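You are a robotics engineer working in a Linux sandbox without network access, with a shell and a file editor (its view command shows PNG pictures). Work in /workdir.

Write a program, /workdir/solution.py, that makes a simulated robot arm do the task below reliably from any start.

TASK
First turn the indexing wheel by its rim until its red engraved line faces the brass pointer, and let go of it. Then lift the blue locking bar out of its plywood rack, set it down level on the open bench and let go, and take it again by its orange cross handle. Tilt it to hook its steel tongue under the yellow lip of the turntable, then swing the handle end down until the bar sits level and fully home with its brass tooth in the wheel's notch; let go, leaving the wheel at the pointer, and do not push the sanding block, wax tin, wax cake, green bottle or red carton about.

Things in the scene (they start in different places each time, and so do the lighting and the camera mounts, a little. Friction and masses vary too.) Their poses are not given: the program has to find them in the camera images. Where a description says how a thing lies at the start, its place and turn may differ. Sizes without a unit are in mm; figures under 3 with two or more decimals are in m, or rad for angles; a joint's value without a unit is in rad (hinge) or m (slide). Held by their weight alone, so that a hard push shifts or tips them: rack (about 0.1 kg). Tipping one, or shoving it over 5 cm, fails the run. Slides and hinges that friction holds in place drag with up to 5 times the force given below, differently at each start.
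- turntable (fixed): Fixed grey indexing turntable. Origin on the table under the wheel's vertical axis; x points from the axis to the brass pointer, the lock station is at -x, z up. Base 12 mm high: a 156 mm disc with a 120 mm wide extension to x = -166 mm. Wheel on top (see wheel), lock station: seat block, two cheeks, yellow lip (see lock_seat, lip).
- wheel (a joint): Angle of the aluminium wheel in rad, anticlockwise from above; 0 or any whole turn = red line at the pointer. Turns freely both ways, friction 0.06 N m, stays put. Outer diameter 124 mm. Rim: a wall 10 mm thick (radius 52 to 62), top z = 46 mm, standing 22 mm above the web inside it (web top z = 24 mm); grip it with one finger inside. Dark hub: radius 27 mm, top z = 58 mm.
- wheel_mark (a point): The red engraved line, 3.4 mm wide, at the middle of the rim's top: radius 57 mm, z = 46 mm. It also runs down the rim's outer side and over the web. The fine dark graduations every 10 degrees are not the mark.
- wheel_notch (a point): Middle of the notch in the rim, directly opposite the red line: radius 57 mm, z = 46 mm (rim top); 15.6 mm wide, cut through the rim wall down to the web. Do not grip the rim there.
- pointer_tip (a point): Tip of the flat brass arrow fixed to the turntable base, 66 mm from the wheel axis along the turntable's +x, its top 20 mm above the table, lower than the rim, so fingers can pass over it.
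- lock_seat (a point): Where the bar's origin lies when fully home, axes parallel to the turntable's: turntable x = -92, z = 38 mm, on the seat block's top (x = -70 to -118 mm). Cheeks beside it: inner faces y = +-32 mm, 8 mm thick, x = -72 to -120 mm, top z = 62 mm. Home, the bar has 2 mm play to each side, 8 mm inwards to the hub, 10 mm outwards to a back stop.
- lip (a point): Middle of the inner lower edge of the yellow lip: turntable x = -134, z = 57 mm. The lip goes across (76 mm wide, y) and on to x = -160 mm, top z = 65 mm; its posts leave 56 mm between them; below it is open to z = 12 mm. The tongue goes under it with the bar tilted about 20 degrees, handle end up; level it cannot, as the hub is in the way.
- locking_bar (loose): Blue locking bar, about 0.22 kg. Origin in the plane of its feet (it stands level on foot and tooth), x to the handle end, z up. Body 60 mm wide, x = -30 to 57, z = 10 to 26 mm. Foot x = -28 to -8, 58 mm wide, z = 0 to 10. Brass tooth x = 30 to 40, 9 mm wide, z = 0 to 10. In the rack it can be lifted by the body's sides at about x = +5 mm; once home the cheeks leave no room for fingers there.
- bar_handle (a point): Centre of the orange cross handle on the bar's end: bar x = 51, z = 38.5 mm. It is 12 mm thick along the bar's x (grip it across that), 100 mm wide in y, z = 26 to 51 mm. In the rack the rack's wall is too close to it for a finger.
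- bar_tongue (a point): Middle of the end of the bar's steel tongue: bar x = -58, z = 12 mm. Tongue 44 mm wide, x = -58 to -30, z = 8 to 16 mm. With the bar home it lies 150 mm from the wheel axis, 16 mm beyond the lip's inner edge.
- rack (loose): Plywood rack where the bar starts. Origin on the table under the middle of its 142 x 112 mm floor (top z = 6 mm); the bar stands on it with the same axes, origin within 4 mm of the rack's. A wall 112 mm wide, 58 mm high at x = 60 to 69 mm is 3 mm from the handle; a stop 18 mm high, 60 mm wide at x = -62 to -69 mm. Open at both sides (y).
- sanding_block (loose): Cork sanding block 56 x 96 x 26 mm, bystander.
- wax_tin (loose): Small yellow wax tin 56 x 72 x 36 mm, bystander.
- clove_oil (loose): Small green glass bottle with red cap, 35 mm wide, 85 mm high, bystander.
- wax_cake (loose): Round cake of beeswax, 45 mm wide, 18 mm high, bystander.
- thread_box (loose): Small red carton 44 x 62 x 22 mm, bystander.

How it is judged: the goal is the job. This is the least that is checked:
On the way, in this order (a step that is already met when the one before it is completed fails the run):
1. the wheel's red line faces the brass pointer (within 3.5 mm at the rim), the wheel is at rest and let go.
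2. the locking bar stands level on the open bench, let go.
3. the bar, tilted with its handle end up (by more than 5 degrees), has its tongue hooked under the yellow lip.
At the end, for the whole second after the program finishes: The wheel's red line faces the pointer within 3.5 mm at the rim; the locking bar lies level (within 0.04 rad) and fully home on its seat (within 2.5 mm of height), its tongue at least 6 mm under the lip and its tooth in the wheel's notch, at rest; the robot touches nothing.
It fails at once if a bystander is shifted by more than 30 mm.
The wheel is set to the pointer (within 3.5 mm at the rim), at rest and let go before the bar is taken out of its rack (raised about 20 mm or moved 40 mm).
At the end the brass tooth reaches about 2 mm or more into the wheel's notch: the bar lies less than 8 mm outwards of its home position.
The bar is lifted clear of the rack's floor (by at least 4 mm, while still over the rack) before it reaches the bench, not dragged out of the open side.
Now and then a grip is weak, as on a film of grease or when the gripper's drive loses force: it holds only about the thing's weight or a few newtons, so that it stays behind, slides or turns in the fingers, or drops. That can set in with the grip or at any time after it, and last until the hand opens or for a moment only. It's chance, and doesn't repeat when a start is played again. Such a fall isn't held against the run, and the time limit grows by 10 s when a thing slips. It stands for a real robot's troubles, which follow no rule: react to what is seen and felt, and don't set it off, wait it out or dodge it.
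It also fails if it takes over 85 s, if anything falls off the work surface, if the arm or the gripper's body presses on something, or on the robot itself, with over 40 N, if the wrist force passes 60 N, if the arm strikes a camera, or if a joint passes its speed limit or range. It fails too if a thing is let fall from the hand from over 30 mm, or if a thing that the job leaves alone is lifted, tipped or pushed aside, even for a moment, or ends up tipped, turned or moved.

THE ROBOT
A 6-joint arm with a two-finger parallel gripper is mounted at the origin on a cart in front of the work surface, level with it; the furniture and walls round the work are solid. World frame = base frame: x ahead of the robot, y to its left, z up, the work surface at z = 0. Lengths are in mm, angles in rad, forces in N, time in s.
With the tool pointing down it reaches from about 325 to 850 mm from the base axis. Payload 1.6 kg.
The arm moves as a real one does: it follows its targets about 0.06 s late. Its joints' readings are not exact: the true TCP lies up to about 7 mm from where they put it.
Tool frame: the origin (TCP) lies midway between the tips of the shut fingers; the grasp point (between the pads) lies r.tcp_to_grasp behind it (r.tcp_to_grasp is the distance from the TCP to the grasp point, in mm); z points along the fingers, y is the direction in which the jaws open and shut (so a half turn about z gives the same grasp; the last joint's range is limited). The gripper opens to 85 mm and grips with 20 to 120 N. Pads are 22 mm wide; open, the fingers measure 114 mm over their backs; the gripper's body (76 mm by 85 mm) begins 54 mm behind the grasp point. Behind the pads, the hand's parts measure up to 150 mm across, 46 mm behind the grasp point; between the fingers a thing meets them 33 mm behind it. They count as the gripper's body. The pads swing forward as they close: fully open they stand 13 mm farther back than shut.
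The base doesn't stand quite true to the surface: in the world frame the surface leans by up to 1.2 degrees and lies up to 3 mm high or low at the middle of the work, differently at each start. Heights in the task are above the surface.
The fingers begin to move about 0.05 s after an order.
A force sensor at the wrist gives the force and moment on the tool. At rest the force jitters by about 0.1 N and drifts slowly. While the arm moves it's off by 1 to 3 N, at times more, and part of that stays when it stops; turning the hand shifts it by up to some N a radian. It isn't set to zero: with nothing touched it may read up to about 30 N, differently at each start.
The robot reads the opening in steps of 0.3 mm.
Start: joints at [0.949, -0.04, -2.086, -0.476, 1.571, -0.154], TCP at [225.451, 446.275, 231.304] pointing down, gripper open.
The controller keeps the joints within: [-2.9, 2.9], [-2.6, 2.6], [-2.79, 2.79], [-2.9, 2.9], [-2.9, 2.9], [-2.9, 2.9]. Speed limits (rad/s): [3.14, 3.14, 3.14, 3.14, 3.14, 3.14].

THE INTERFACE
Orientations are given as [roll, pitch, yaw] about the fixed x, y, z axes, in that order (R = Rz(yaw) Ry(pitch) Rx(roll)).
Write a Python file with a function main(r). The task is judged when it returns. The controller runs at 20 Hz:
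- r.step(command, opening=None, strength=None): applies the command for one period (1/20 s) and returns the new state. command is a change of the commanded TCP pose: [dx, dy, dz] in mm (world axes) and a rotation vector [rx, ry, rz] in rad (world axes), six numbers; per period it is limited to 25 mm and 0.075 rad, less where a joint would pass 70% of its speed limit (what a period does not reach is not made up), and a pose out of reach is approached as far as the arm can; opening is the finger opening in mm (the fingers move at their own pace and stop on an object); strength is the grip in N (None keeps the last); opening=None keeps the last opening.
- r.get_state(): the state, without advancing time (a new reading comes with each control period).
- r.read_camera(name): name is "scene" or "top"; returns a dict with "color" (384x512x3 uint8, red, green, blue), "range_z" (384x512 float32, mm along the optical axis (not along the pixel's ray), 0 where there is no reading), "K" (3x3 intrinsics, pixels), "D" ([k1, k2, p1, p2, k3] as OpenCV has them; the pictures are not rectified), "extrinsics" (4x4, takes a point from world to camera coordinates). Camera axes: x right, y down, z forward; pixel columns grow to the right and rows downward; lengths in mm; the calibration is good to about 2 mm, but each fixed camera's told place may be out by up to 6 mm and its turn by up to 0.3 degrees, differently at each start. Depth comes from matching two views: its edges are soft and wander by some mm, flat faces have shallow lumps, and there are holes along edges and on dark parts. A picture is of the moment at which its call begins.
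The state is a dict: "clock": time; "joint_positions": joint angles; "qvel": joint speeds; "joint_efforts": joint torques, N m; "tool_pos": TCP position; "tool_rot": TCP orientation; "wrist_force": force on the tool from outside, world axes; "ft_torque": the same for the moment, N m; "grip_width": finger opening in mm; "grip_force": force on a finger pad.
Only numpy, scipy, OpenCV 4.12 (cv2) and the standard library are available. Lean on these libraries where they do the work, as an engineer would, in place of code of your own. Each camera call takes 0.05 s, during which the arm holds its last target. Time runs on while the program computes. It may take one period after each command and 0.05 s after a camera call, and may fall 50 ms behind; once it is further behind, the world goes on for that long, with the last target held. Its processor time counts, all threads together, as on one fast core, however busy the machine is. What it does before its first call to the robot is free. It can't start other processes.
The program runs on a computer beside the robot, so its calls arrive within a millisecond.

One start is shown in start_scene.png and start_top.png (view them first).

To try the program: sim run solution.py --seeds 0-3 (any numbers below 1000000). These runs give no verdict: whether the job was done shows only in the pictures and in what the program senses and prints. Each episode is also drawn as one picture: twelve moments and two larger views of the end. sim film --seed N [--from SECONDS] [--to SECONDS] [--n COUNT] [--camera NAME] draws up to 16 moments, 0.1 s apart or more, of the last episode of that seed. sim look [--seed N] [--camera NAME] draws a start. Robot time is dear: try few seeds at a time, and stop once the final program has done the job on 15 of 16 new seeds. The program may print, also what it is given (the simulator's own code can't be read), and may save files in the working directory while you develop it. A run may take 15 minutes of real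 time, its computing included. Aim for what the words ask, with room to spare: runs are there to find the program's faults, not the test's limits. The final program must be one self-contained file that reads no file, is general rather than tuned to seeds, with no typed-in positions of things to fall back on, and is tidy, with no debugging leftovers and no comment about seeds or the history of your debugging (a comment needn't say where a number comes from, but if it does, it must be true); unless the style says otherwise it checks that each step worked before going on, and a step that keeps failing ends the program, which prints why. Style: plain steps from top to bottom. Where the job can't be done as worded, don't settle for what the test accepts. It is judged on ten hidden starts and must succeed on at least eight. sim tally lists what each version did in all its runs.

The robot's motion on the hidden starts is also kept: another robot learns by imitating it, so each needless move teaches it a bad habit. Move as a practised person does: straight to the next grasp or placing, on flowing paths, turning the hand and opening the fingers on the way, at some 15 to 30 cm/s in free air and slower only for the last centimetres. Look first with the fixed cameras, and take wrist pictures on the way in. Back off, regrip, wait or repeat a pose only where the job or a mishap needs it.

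View /workdir/start_scene.png

View /workdir/start_top.png

```bash
cd /workdir; ls -la; sim --help; nproc; python3 -c "import numpy, scipy, cv2; print(numpy.__version__, scipy.__version__, cv2.__version__)"; python3 -c "import matplotlib"
```

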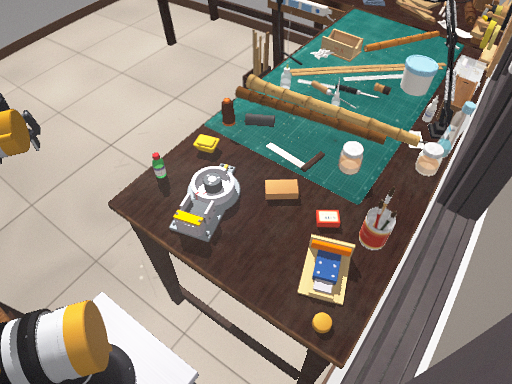

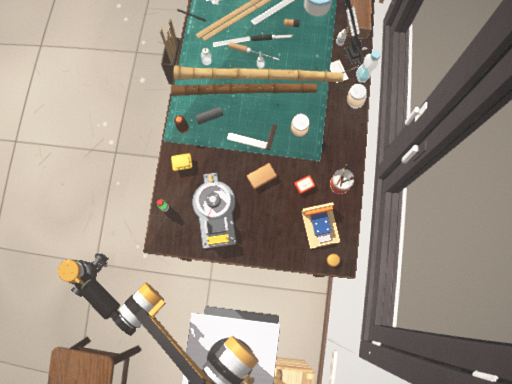

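```text
total 672
drwxr-xr-x  3 agent agent   4096 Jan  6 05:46 .
drwxr-xr-x 23 root  root    4096 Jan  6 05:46 ..
drwxr-xr-x  2 agent agent   4096 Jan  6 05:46 pics
-rw-r--r--  1 agent agent 362290 Jan  1  1970 start_scene.png
-rw-r--r--  1 agent agent 308168 Jan  1  1970 start_top.png
usage: sim [-h] {run,look,film,tally} ...

positional arguments:
  {run,look,film,tally}

options:
  -h, --help            show this help message and exit
4
2.3.5 1.16.1 4.12.0
Traceback (most recent call last):
  File "<string>", line 1, in <module>
    import matplotlib
ModuleNotFoundError: No module named 'matplotlib'
```

```bash
cd /workdir; sim run --help; sim look --help; sim film --help; sim tally --help; ls pics; python3 -c "
import cv2
for n,b in (('top',(140,140,380,290)),('scene',(110,110,410,360))):
    i=cv2.imread(f'start_{n}.png'); print(i.shape)
    cv2.imwrite(f'/tmp/z_{n}.png',cv2.resize(i[b[1]:b[3],b[0]:b[2]],None,fx=5,fy=5,interpolation=cv2.INTER_CUBIC))
"
```

View /tmp/z_top.png

View /tmp/z_scene.png

```text
usage: sim run [-h] [--seeds SEEDS] [--film] program

positional arguments:
  program

options:
  -h, --help     show this help message and exit
  --seeds SEEDS
  --film
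usage: sim look [-h] [--seed SEED] [--camera CAMERA]

options:
  -h, --help       show this help message and exit
  --seed SEED
  --camera CAMERA
usage: sim film [-h] [--seed SEED] [--from START] [--to STOP] [--n N]
                [--camera CAMERA]

options:
  -h, --help       show this help message and exit
  --seed SEED
  --from START
  --to STOP
  --n N
  --camera CAMERA
usage: sim tally [-h] [program]

positional arguments:
  program

options:
  -h, --help  show this help message and exit
(384, 512, 3)
(384, 512, 3)
```

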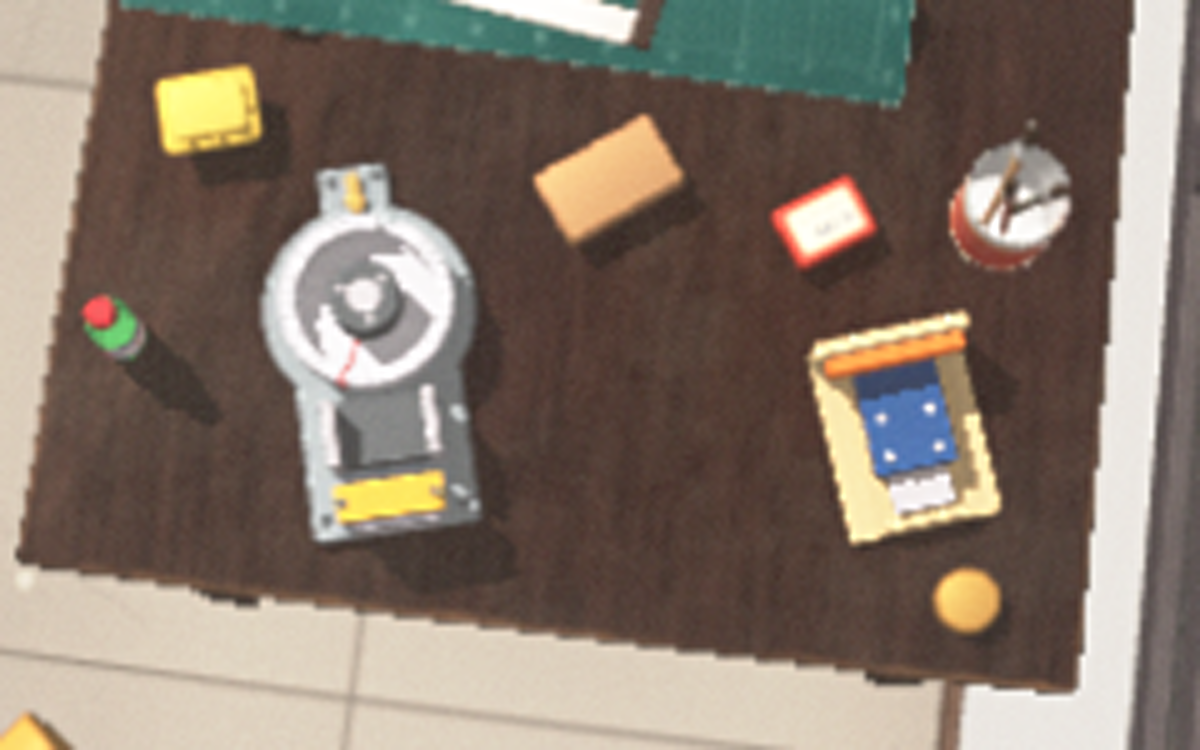

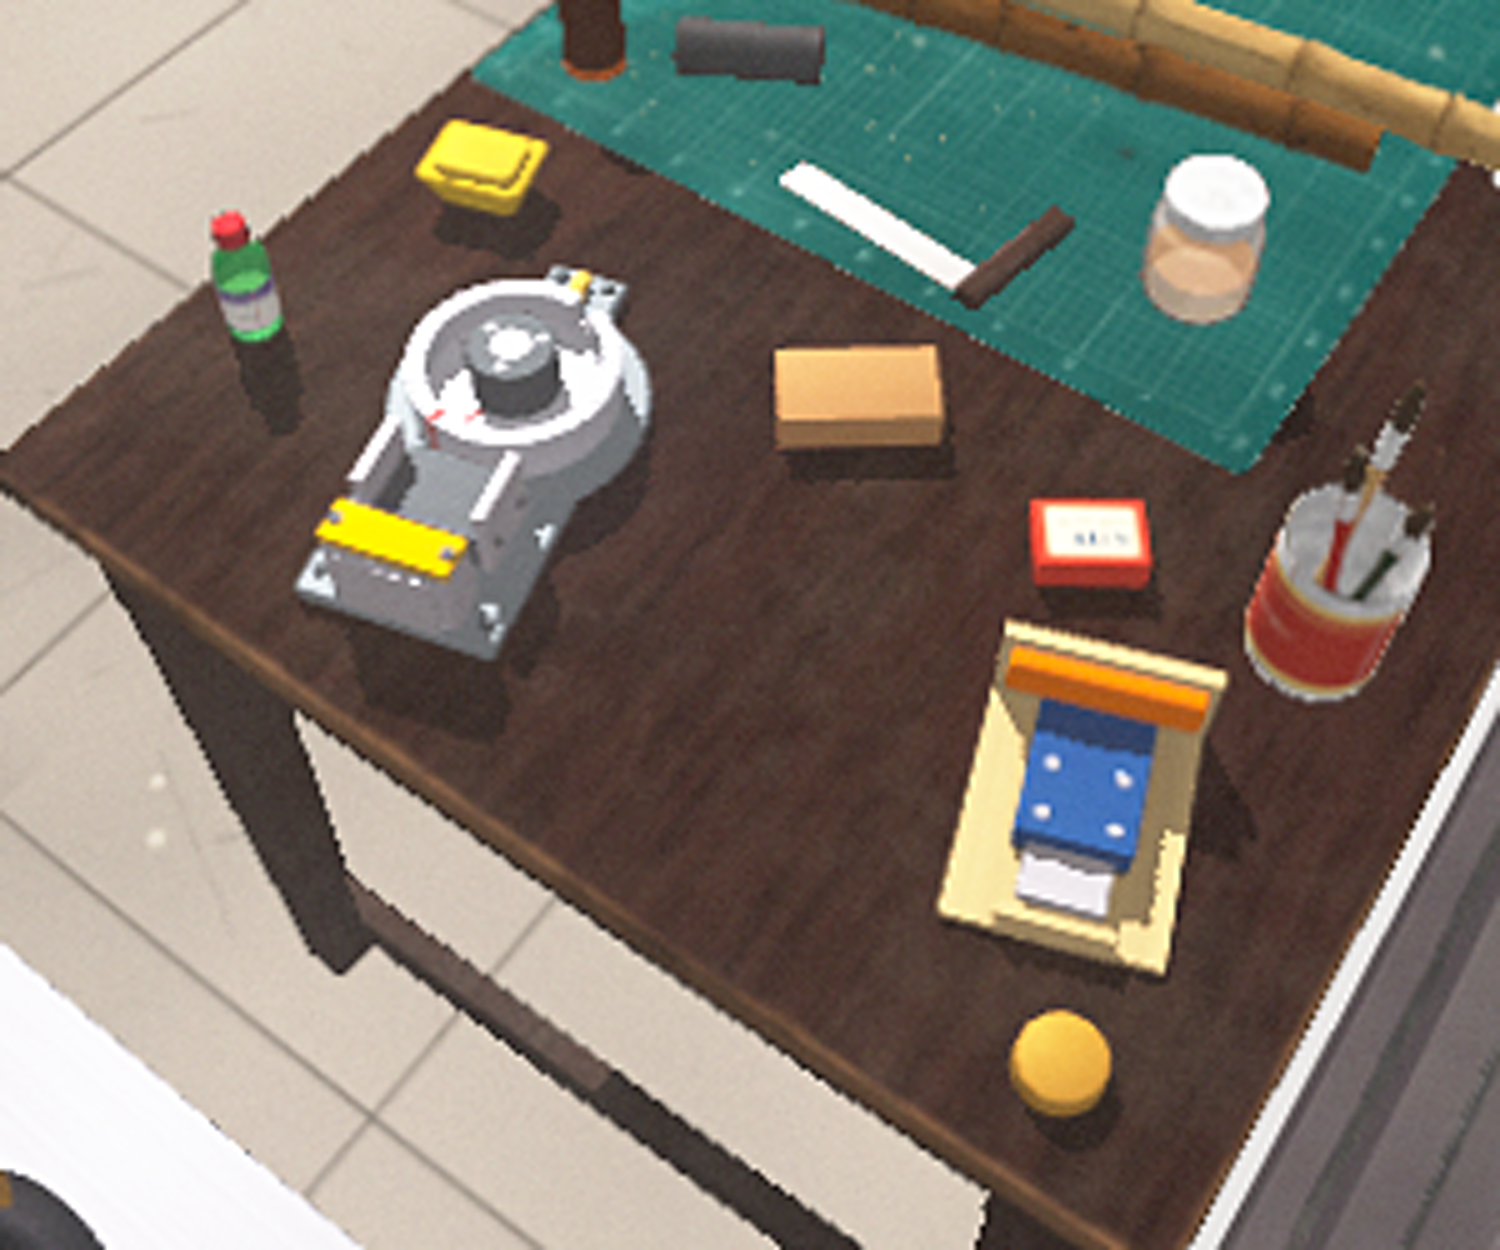

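```bash
cd /workdir; mkdir -p data dev; cat > dev/cap.py <<'E'
import pickle, os, time
def main(r):
    s=r.get_state()
    out={'state':s,'t2g':r.tcp_to_grasp,'top':[],'scene':[]}
    for k in range(4):
        for n in ('top','scene'):
            out[n].append(r.read_camera(n))
    print(s, r.tcp_to_grasp, [a for a in dir(r) if not a.startswith('_')])
    for n in ('top','scene'):
        print(out[n][0]['K'],out[n][0]['D'],out[n][0]['extrinsics'])
    k=len(os.listdir('data'))
    pickle.dump(out,open(f'data/cap_{time.time_ns()}.pkl','wb'))
E
time sim run dev/cap.py --seeds 0; ls data pics
```

```text
seed 0: ran (1.7 s)
  peaks (forces smoothed over 0.04 s; joint_speed as a share of its limit): {'wrist_N': 0.01, 'joint_speed': 0.0}
  printed:
    {'clock': 0.0, 'joint_positions': array([ 0.95035078, -0.03977702, -2.0863559 , -0.47341483,  1.57173752,
           -0.15380896]), 'qvel': array([ 3.20302783e-04, -2.95638768e-04, -1.19591211e-04,  7.33471456e-05,
           -5.12477060e-04,  6.97121379e-05]), 'joint_efforts': array([-4.11559070e-02, -1.98605353e+01,  1.96973038e+01, -4.32028247e+00,
           -9.47744804e-03,  1.02764491e-02]), 'tool_pos': array([224.45965922, 446.22423522, 230.80038534]), 'tool_rot': array([-3.14029983e+00,  2.19557835e-03,  1.10416004e+00]), 'wrist_force': array([ 2.85260175,  5.4300866 , -9.09203847]), 'ft_torque': array([ 0.12358779, -0.16169765, -0.05705906]), 'grip_force': 0.0, 'grip_width': 85.37400000000001} 18.700000000000003 ['IKError', 'get_state', 'read_camera', 'step', 'tcp_to_grasp']
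    [[517.17444581   0.         256.82842338]
     [  0.         517.17444581 187.71824992]
     [  0.           0.           1.        ]] [-0.21853804  0.          0.          0.          0.        ] [[ 1.39824379e-01 -9.90124231e-01 -1.01562463e-02 -8.73203479e+01]
     [-9.68311439e-01 -1.34586020e-01 -2.10379560e-01  6.15807913e+02]
     [ 2.06935012e-01  3.92506010e-02 -9.77567026e-01  1.75209256e+03]
     [ 0.00000000e+00  0.00000000e+00  0.00000000e+00  1.00000000e+00]]
    [[362.6431012    0.         256.71544239]
     [  0.         362.6431012  193.48426966]
     [  0.           0.           1.        ]] [-0.10790735  0.          0.          0.          0.        ] [[ 5.44698745e-01 -8.38001379e-01 -3.25110034e-02 -3.46928902e+02]
     [-6.53136622e-01 -3.99582403e-01 -6.43231262e-01  4.17281826e+02]
     [ 5.26037860e-01  3.71601388e-01 -7.64981424e-01  7.27211222e+02]
     [ 0.00000000e+00  0.00000000e+00  0.00000000e+00  1.00000000e+00]]
1 run
data:
cap_1799214426284907727.pkl

pics:

real	0m15.617s
user	0m0.036s
sys	0m0.012s
```

```bash
cd /workdir; time sim run dev/cap.py --seeds 1-11 | grep -E "^seed"; ls data pics; sim tally
```

```text
seed 1: ran (1.7 s)
seed 2: ran (1.7 s)
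seed 3: ran (1.7 s)
seed 4: ran (1.7 s)
seed 5: ran (1.7 s)
seed 6: ran (1.7 s)
seed 7: ran (1.7 s)
seed 8: ran (1.7 s)
seed 9: ran (1.7 s)
seed 10: ran (1.7 s)
seed 11: ran (1.7 s)
data:
cap_1799214426284907727.pkl
cap_1799214444774217133.pkl
cap_1799214445024610255.pkl
cap_1799214445162682342.pkl
cap_1799214447608546472.pkl
cap_1799214459951764422.pkl
cap_1799214461062467835.pkl
cap_1799214463103443244.pkl
cap_1799214465373853916.pkl
cap_1799214473673844314.pkl
cap_1799214474145850742.pkl
cap_1799214475292417164.pkl

pics:
version 1, dev/cap.py: 12 runs, on seeds 0-11; peak wrist force 0 N, highest fall 0 mm, largest shift of a thing to be left alone 0 mm
The program as it stands hasn't run.

real	0m45.560s
user	0m0.044s
sys	0m0.000s
```

```bash
cd /workdir; cat > dev/common.py <<'E'
import pickle, glob, numpy as np, cv2
def caps(): return [pickle.load(open(f,'rb')) for f in sorted(glob.glob('/workdir/data/cap_*.pkl'))]
def cloud(c):
    h,w=c['range_z'].shape
    u,v=np.meshgrid(np.arange(w),np.arange(h))
    n=cv2.undistortPointsIter(np.stack([u,v],-1).reshape(-1,1,2).astype(np.float64),c['K'],np.array(c['D']),None,None,(3,30,1e-9)).reshape(h,w,2)
    z=c['range_z']
    p=np.dstack([n[...,0]*z,n[...,1]*z,z])
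    T=np.linalg.inv(c['extrinsics'])
    return p@T[:3,:3].T+T[:3,3]
def proj(c,P):
    E=c['extrinsics']; q=P@E[:3,:3].T+E[:3,3]
    n=q[...,:2]/q[...,2:]
    r2=(n**2).sum(-1,keepdims=True)
    n=n*(1+c['D'][0]*r2)
    return n*[c['K'][0,0],c['K'][1,1]]+c['K'][:2,2]
def ortho(c,img,x0,x1,y0,y1,z,res):
    xs=np.arange(x1,x0,-res); ys=np.arange(y1,y0,-res)
    Y,X=np.meshgrid(ys,xs)
    uv=proj(c,np.dstack([X,Y,X*0+z])).astype(np.float32)
    return cv2.remap(img,uv[...,0],uv[...,1],cv2.INTER_CUBIC)
E
cat > /tmp/a.py <<'E'
import sys; sys.path.insert(0,'/workdir/dev')
from common import *
C=caps()
ims=[ortho(c['top'][0],c['top'][0]['color'],200,900,-450,450,20,1.8)[...,::-1] for c in C]
cv2.imwrite('/tmp/m.png',np.vstack([np.hstack(ims[i*4:i*4+4]) for i in range(3)]))
ims=[c['scene'][0]['color'][...,::-1] for c in C]
cv2.imwrite('/tmp/m2.png',np.vstack([np.hstack(ims[i*4:i*4+4]) for i in range(3)]))
for c in C:
    print([np.linalg.inv(c[n][0]['extrinsics'])[:3,3].round() for n in('top','scene')],c['top'][0]['K'][0,0],c['state']['tool_pos'].round(1))
E
python3 /tmp/a.py
```

View /tmp/m.png

View /tmp/m2.png

```text
[array([ 246.,  -72., 1841.]), array([  79., -394.,  813.])] 517.1744458137588 [224.5 446.2 230.8]
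[array([ 210.,  -81., 1848.]), array([  67., -378.,  813.])] 517.1744458137588 [225.5 444.6 229.6]
[array([ 225.,  -96., 1861.]), array([  71., -397.,  816.])] 517.1744458137588 [225.  445.9 230.8]
[array([ 276.,  -61., 1840.]), array([ 108., -366.,  826.])] 517.1744458137588 [223.8 445.6 229.6]
[array([ 269.,  -58., 1839.]), array([ 100., -360.,  849.])] 517.1744458137588 [224.5 446.2 230.8]
[array([ 222.,  -96., 1859.]), array([  86., -371.,  809.])] 517.1744458137588 [224.4 446.2 230.8]
[array([ 256.,  -89., 1870.]), array([ 108., -360.,  849.])] 517.1744458137588 [223.8 445.6 229.6]
[array([ 229.,  -83., 1828.]), array([  57., -392.,  802.])] 517.1744458137588 [225.3 444.7 229.6]
[array([ 233.,  -55., 1856.]), array([  70., -364.,  839.])] 517.1744458137588 [224.3 446.3 230.8]
[array([ 260.,  -82., 1871.]), array([  77., -370.,  820.])] 517.1744458137588 [224.3 446.3 230.8]
[array([ 244.,  -56., 1863.]), array([  86., -347.,  824.])] 517.1744458137588 [224.5 446.2 230.8]
[array([ 208.,  -54., 1827.]), array([  60., -356.,  831.])] 517.1744458137588 [225.4 444.6 228.7]
```

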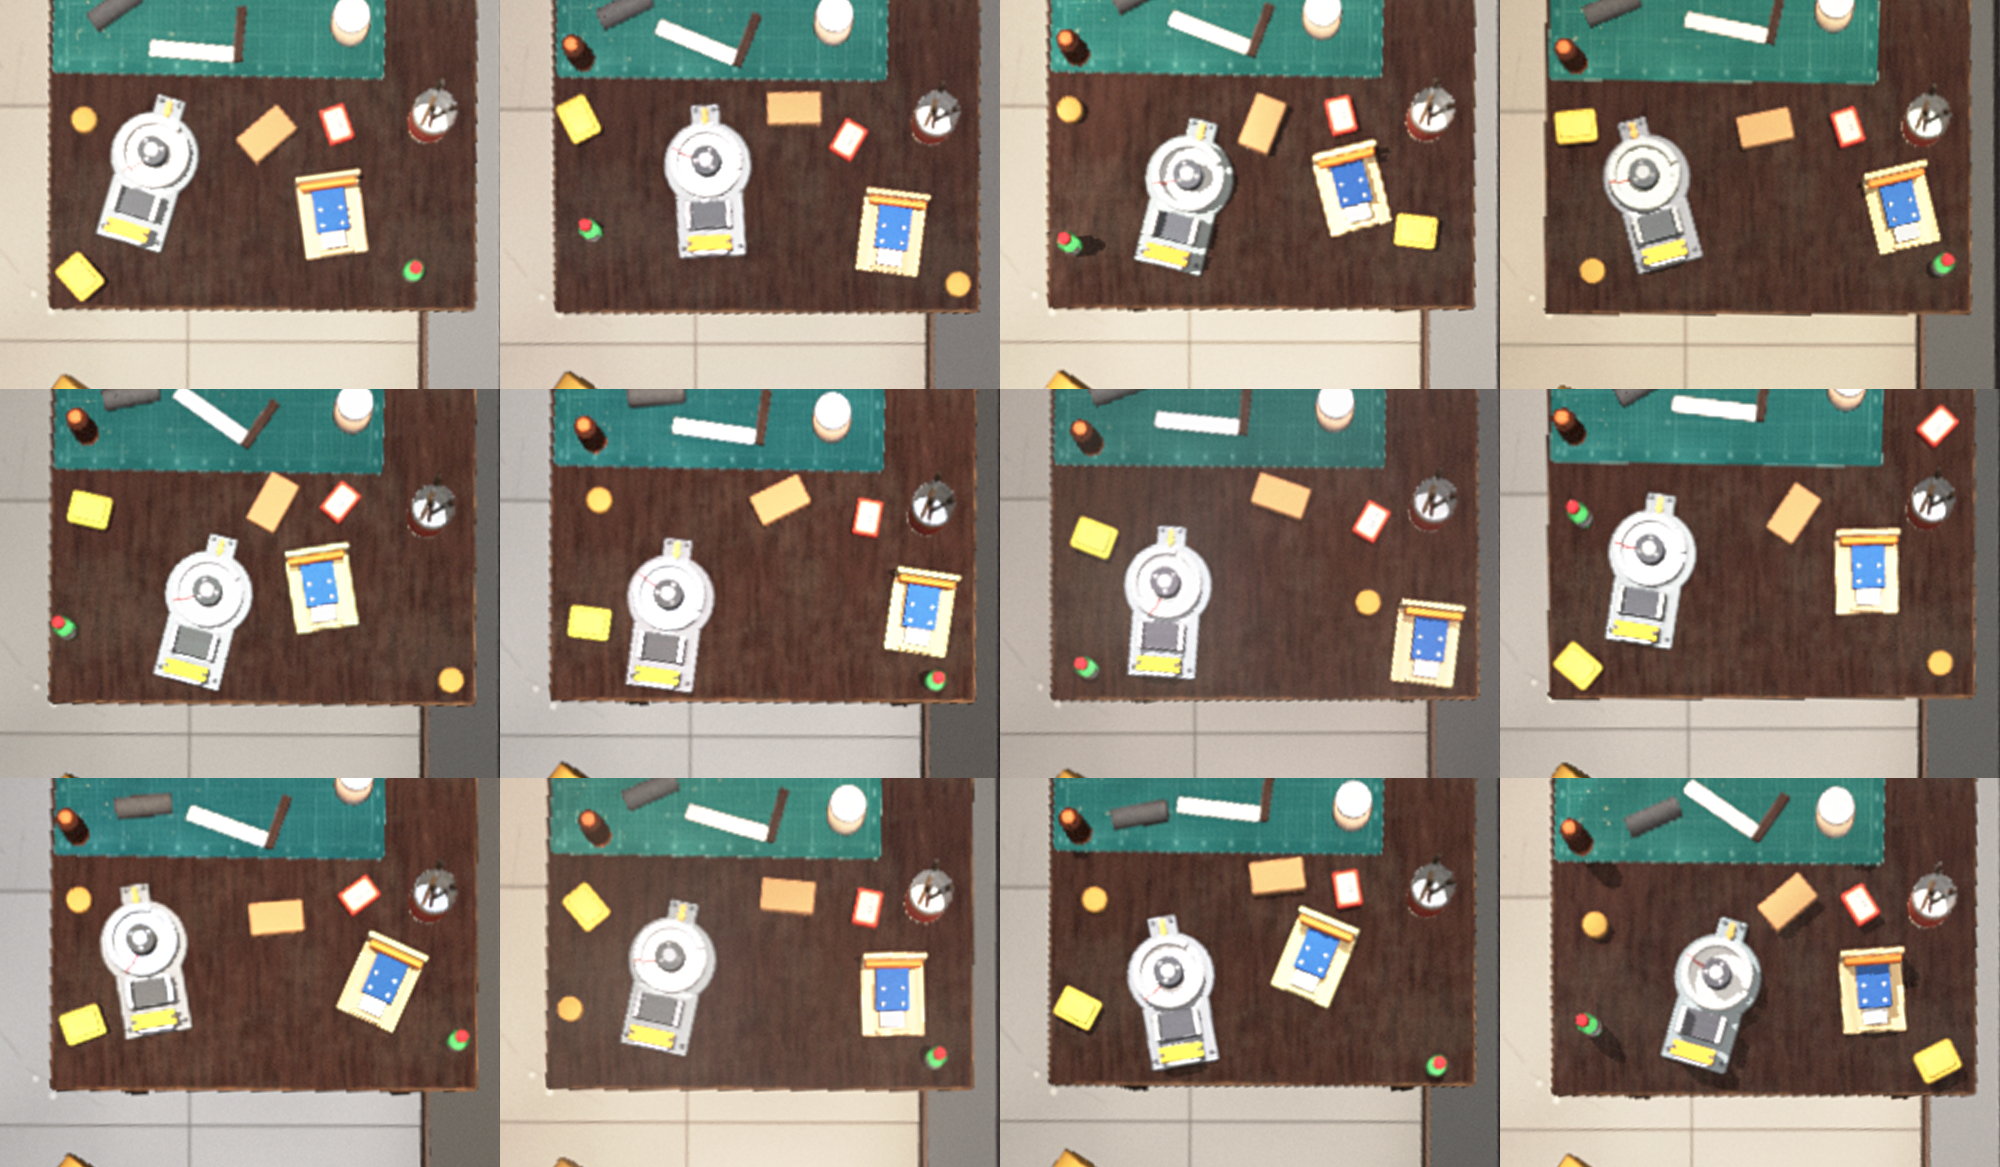

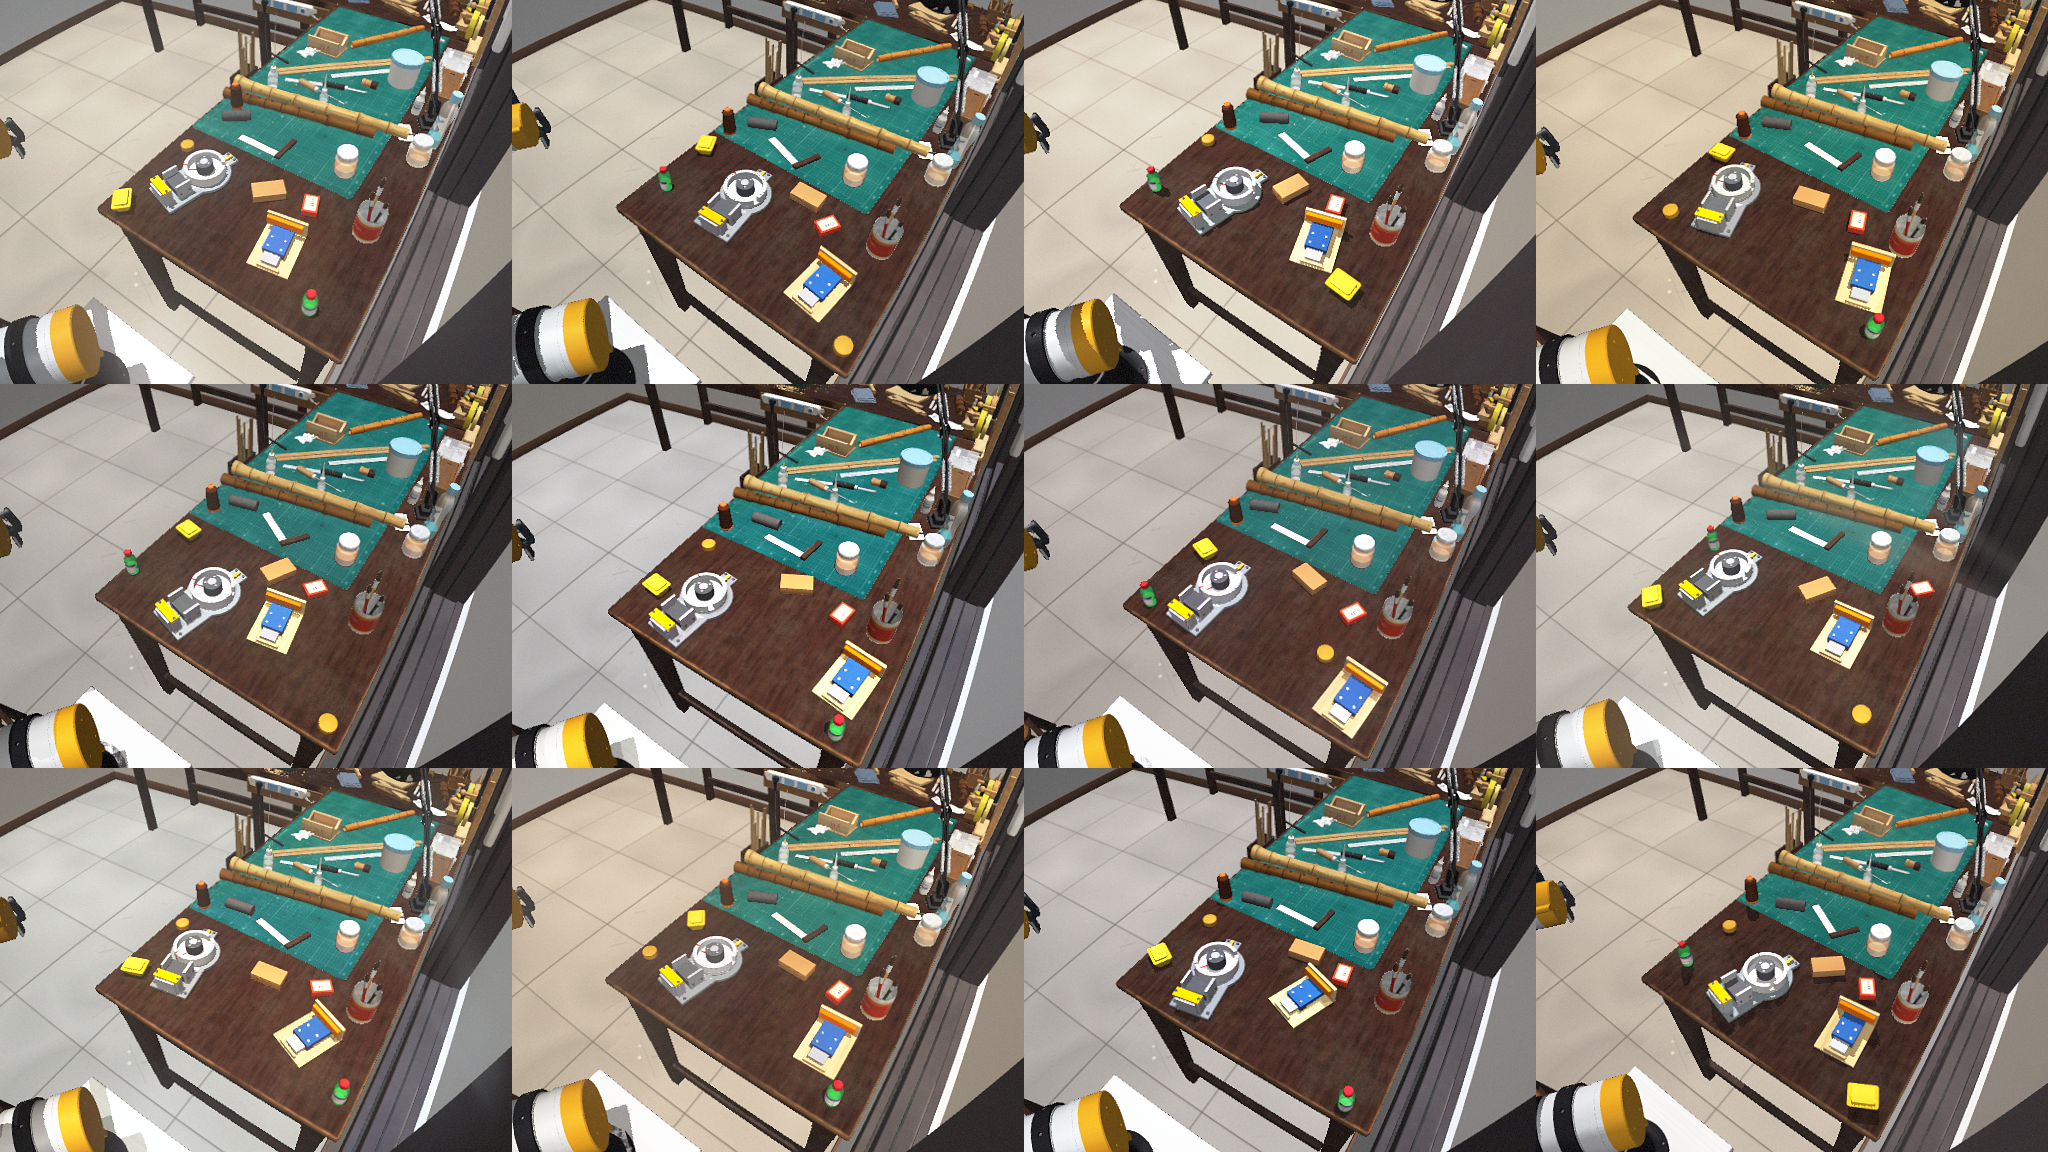

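```bash
cd /workdir; cat > /tmp/a.py <<'E'
import sys; sys.path.insert(0,'/workdir/dev')
from common import *
C=caps()
rows=[]
for i in (0,6):
  r=[]
  for n,b in (('top',(140,130,380,300)),('scene',(110,120,410,370))):
    c=C[i][n][0]; P=cloud(c); z=P[...,2]
    im=cv2.applyColorMap(np.clip((z+15)*3,0,255).astype(np.uint8),cv2.COLORMAP_TURBO); im[c['range_z']==0]=0
    r.append(cv2.resize(im[b[1]:b[3],b[0]:b[2]],(960,720),interpolation=cv2.INTER_NEAREST))
    d=C[i][n][1]['range_z']-c['range_z']; ok=(C[i][n][1]['range_z']>0)&(c['range_z']>0)
    ok&=(abs(z)<15)
    print(n,np.median(abs(d[ok])), np.std(C[i][n][1]['color'].astype(float)-c['color']))
  rows.append(np.hstack(r))
cv2.imwrite('/tmp/m.png',np.vstack(rows))
ims=[]
for c in C:
    for n in ('top','scene'):
        im=c[n][0]['color']; P=cloud(c[n][0])
        hsv=cv2.cvtColor(im,cv2.COLOR_RGB2HSV)
        m=(hsv[...,1]<40)&(hsv[...,2]>150)&(P[...,2]>15)&(P[...,2]<70)&(P[...,0]>330)&(P[...,0]<740)&(P[...,1]>-100)&(P[...,1]<330)
        v,u=np.nonzero(m); u=int(np.median(u)); v=int(np.median(v))
        s=42 if n=='top' else 50
        ims.append(cv2.resize(im[v-s:v+s,u-s:u+s,::-1],(500,500),interpolation=cv2.INTER_NEAREST))
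cv2.imwrite('/tmp/m2.png',np.vstack([np.hstack(ims[i*4:i*4+4]) for i in range(3)]))
E
python3 /tmp/a.py
```

View /tmp/m.png

View /tmp/m2.png

```text
top 5.595459 2.2650134406261104
scene 2.5625 3.0642198090224513
top 5.7545166 2.4566452640135075
scene 2.65979 3.3004702095182603
```

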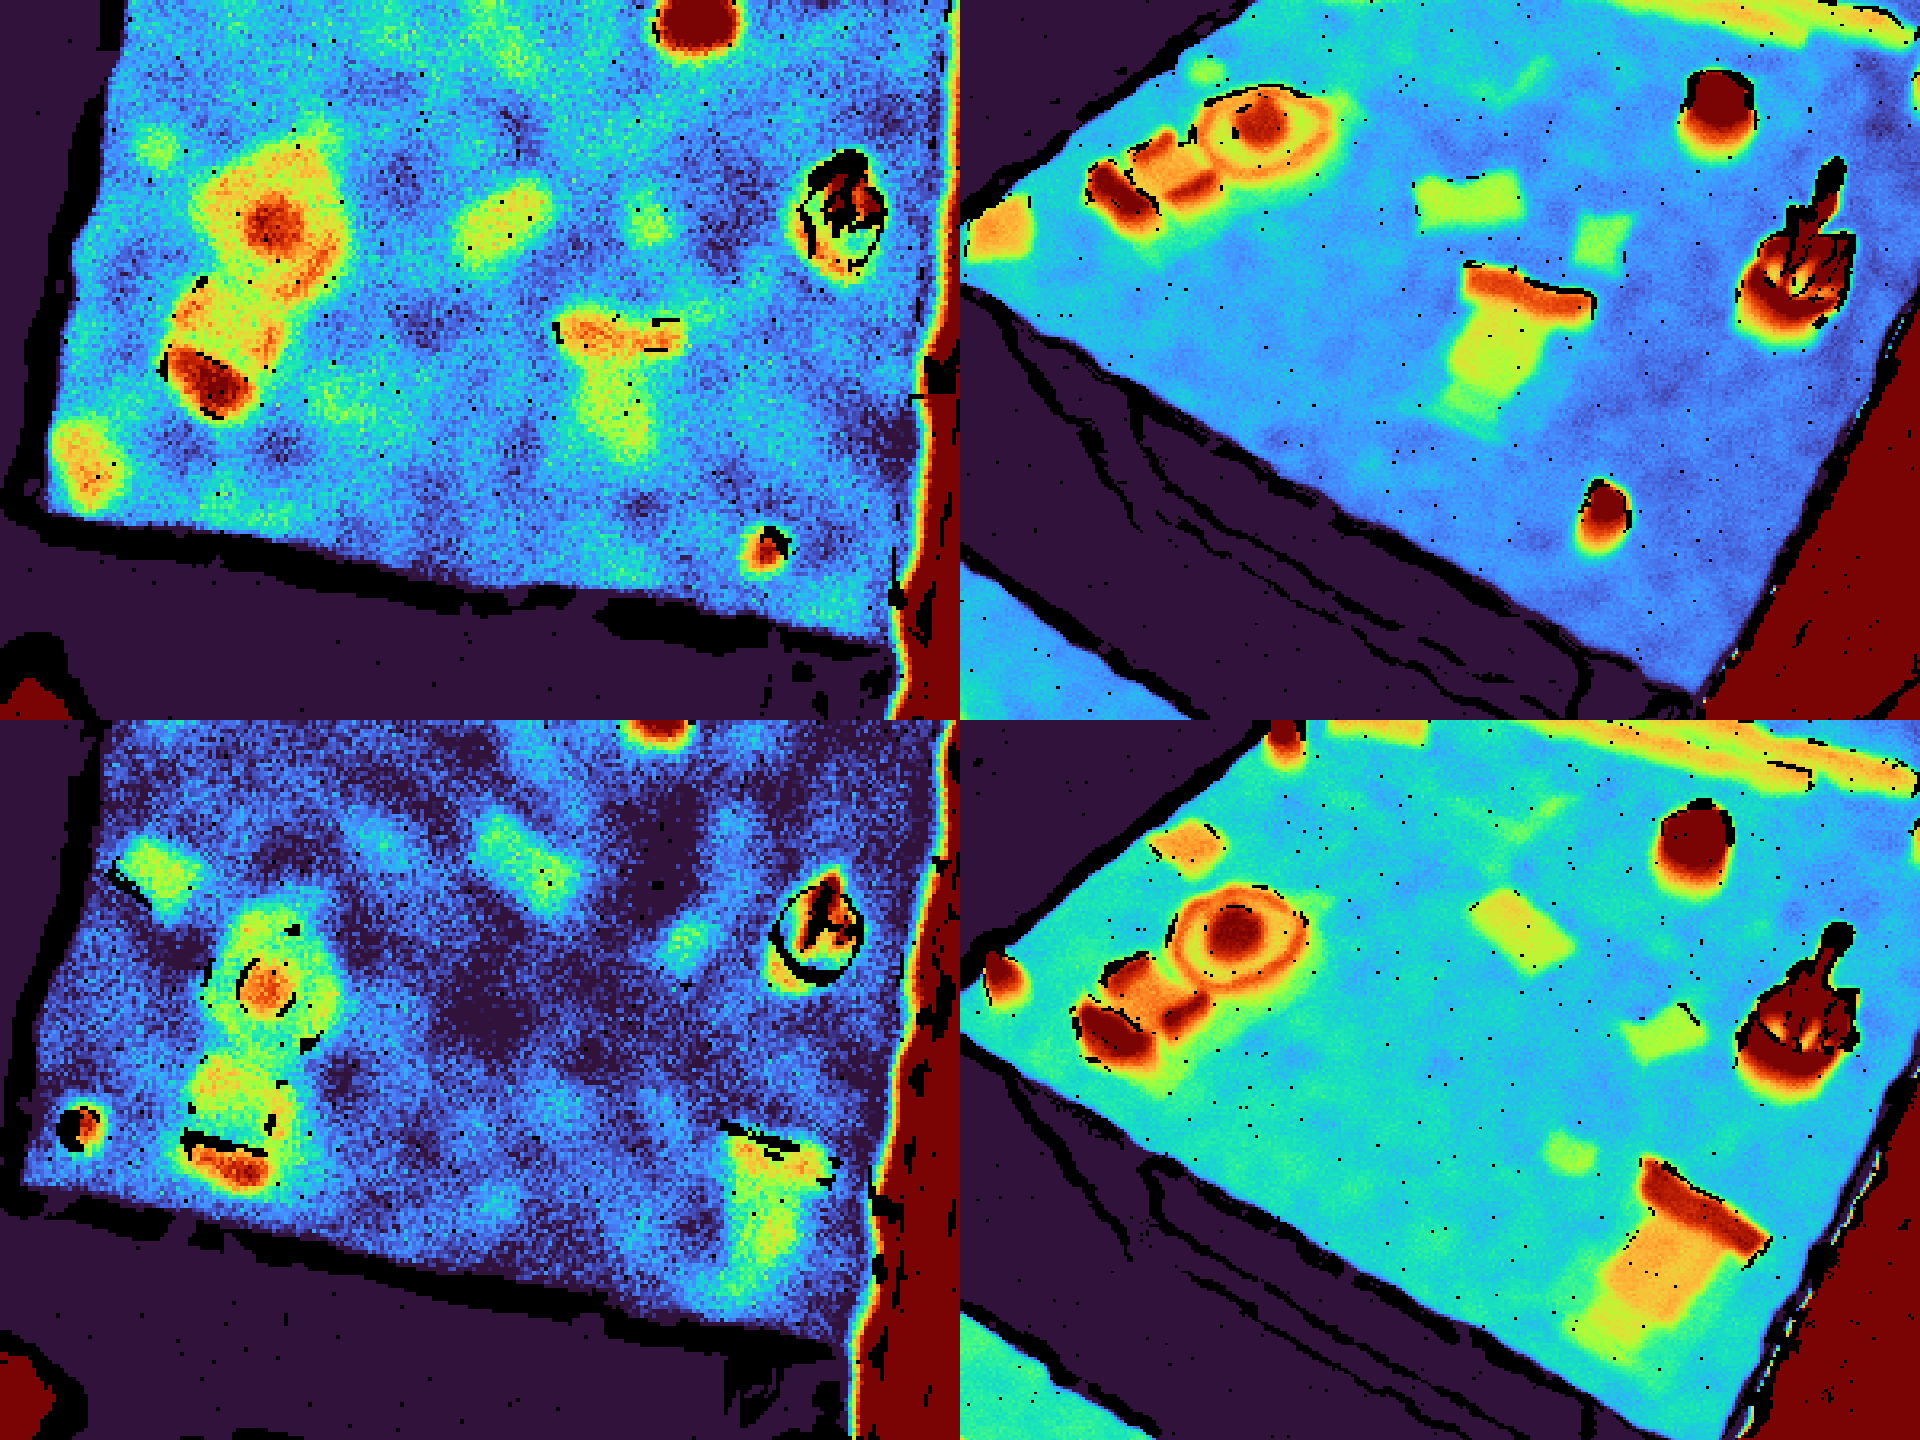

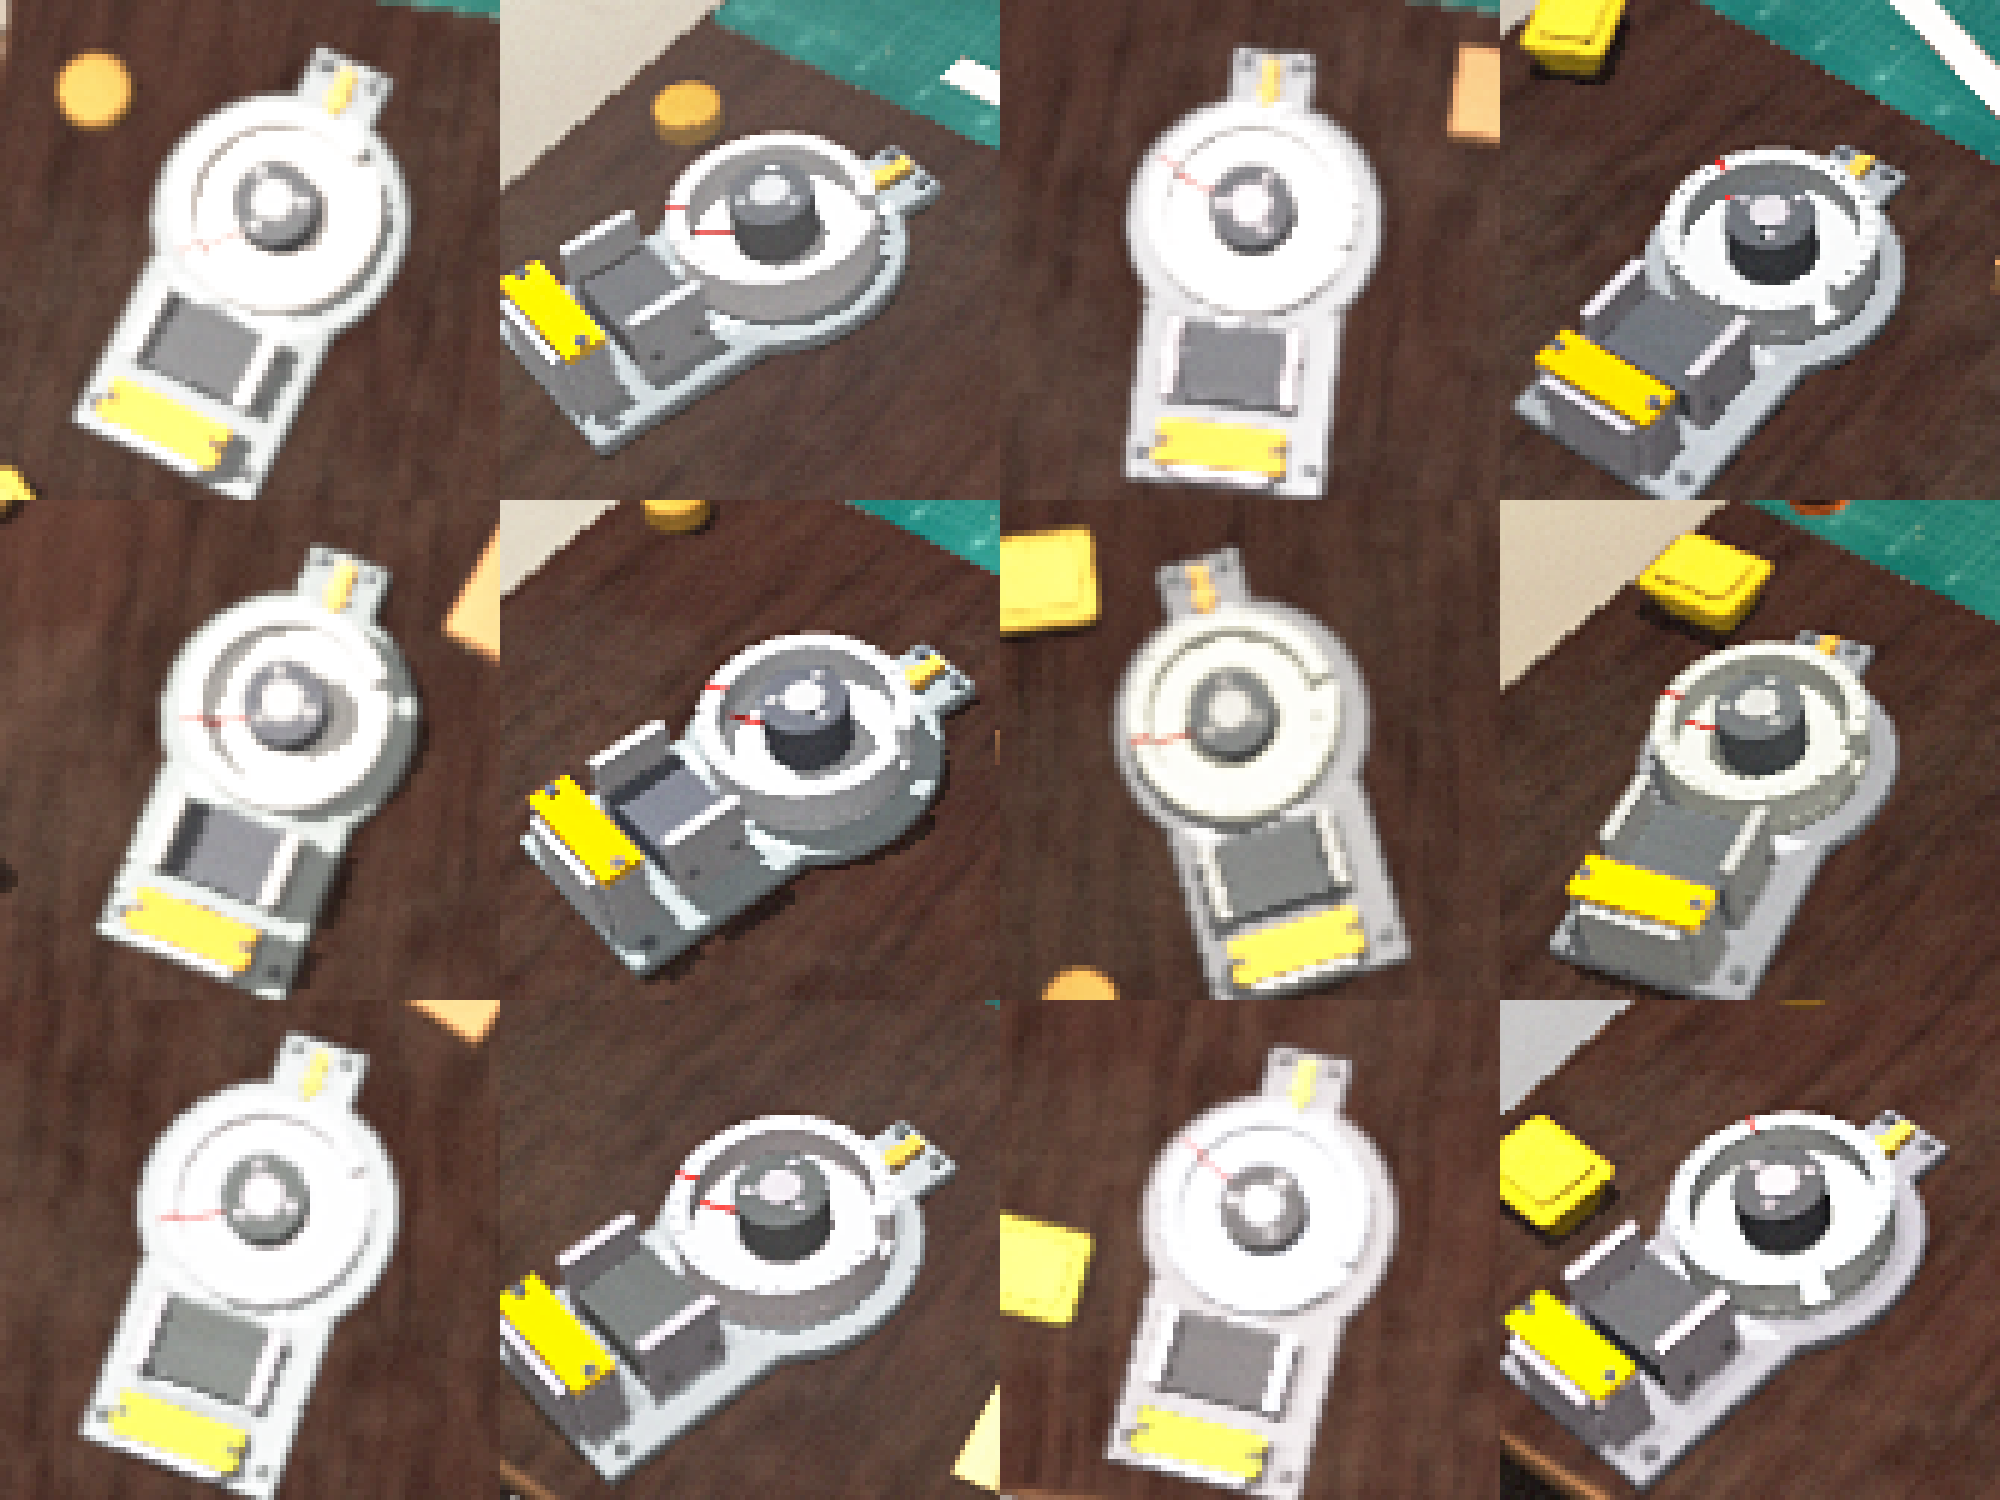

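```bash
cd /workdir; cat > /tmp/a.py <<'E'
import sys; sys.path.insert(0,'/workdir/dev')
from common import *
C=caps()
for c in C:
    o=[]
    for n in ('top','scene'):
        f=c[n][0]; P=cloud(f); rgb=cv2.blur(f['color'],(3,3)).astype(float)
        m=(f['range_z']>0)&(abs(P[...,2])<30)&(P[...,0]>330)&(P[...,0]<800)&(abs(P[...,1])<420)&(rgb.max(-1)<130)&(rgb[...,0]>rgb[...,1]*1.08)
        m=cv2.erode(m.astype(np.uint8),np.ones((5,5)),borderValue=0)>0
        Q=P[m]; A=np.c_[Q[:,0]-530,Q[:,1],np.ones(len(Q))]; w=np.ones(len(Q),bool)
        for _ in range(4):
            p=np.linalg.lstsq(A[w],Q[w,2],rcond=None)[0]; e=Q[:,2]-A@p; w=abs(e)<2.5*e[w].std()
        o+= [f"{n} n={len(Q)} {np.degrees(p[0]):5.2f} {np.degrees(p[1]):5.2f} z={p[2]:5.1f} sd={e[w].std():.1f} col={np.median(rgb[m],0)}"]
    print(o)
E
python3 /tmp/a.py; sim look --seed 0 --camera wrist; sim look --seed 0; ls pics
```

```text
['top n=13138 -0.12  0.34 z=  2.1 sd=6.3 col=[86. 61. 51.]', 'scene n=20225 -0.32  0.90 z=  3.1 sd=2.1 col=[89. 66. 57.]']
['top n=12678  1.14 -0.15 z=  2.6 sd=6.2 col=[83. 58. 49.]', 'scene n=19638  1.17  0.18 z= -3.0 sd=2.1 col=[77. 54. 45.]']
['top n=11964  0.74  0.77 z= -7.7 sd=6.4 col=[87. 60. 50.]', 'scene n=19285  0.32  1.02 z= -2.8 sd=2.2 col=[83. 57. 48.]']
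['top n=13441 -1.23 -0.19 z= -0.9 sd=6.2 col=[79. 54. 44.]', 'scene n=21144 -0.88  0.16 z= -2.3 sd=2.2 col=[78. 52. 42.]']
['top n=13744 -0.53 -0.22 z=  4.3 sd=6.1 col=[86. 58. 48.]', 'scene n=20321 -0.85 -0.23 z=  6.4 sd=2.2 col=[87. 62. 51.]']
['top n=12382 -0.31  1.00 z= -4.6 sd=6.3 col=[91. 60. 50.]', 'scene n=19955 -0.16  0.87 z=  2.1 sd=2.3 col=[89. 58. 47.]']
['top n=12022 -0.54  0.15 z= -7.3 sd=6.3 col=[92. 68. 59.]', 'scene n=19818 -0.78  0.31 z= 10.4 sd=2.1 col=[82. 56. 47.]']
['top n=13453  1.26  0.68 z= -4.9 sd=6.3 col=[83. 57. 47.]', 'scene n=20672  0.50  1.04 z= -5.4 sd=2.2 col=[87. 61. 51.]']
['top n=12883 -0.71  0.08 z= -6.0 sd=6.2 col=[90. 58. 47.]', 'scene n=18945 -0.28 -0.21 z=  2.6 sd=2.3 col=[97. 67. 54.]']
['top n=12754 -1.01  0.64 z= -4.4 sd=6.5 col=[96. 71. 61.]', 'scene n=19637 -0.81  0.63 z=  8.5 sd=2.1 col=[86. 61. 51.]']
['top n=11738 -0.54 -0.29 z=-10.7 sd=6.1 col=[81. 55. 45.]', 'scene n=22158 -0.62 -0.15 z=  3.9 sd=2.3 col=[76. 50. 42.]']
['top n=12841  0.40 -0.50 z= -0.1 sd=5.9 col=[78. 54. 46.]', 'scene n=19126  0.29 -0.44 z= -3.9 sd=2.2 col=[68. 46. 39.]']
picture: /workdir/pics/look_2.png
look_2.png
refused: cameras: scene, top
```

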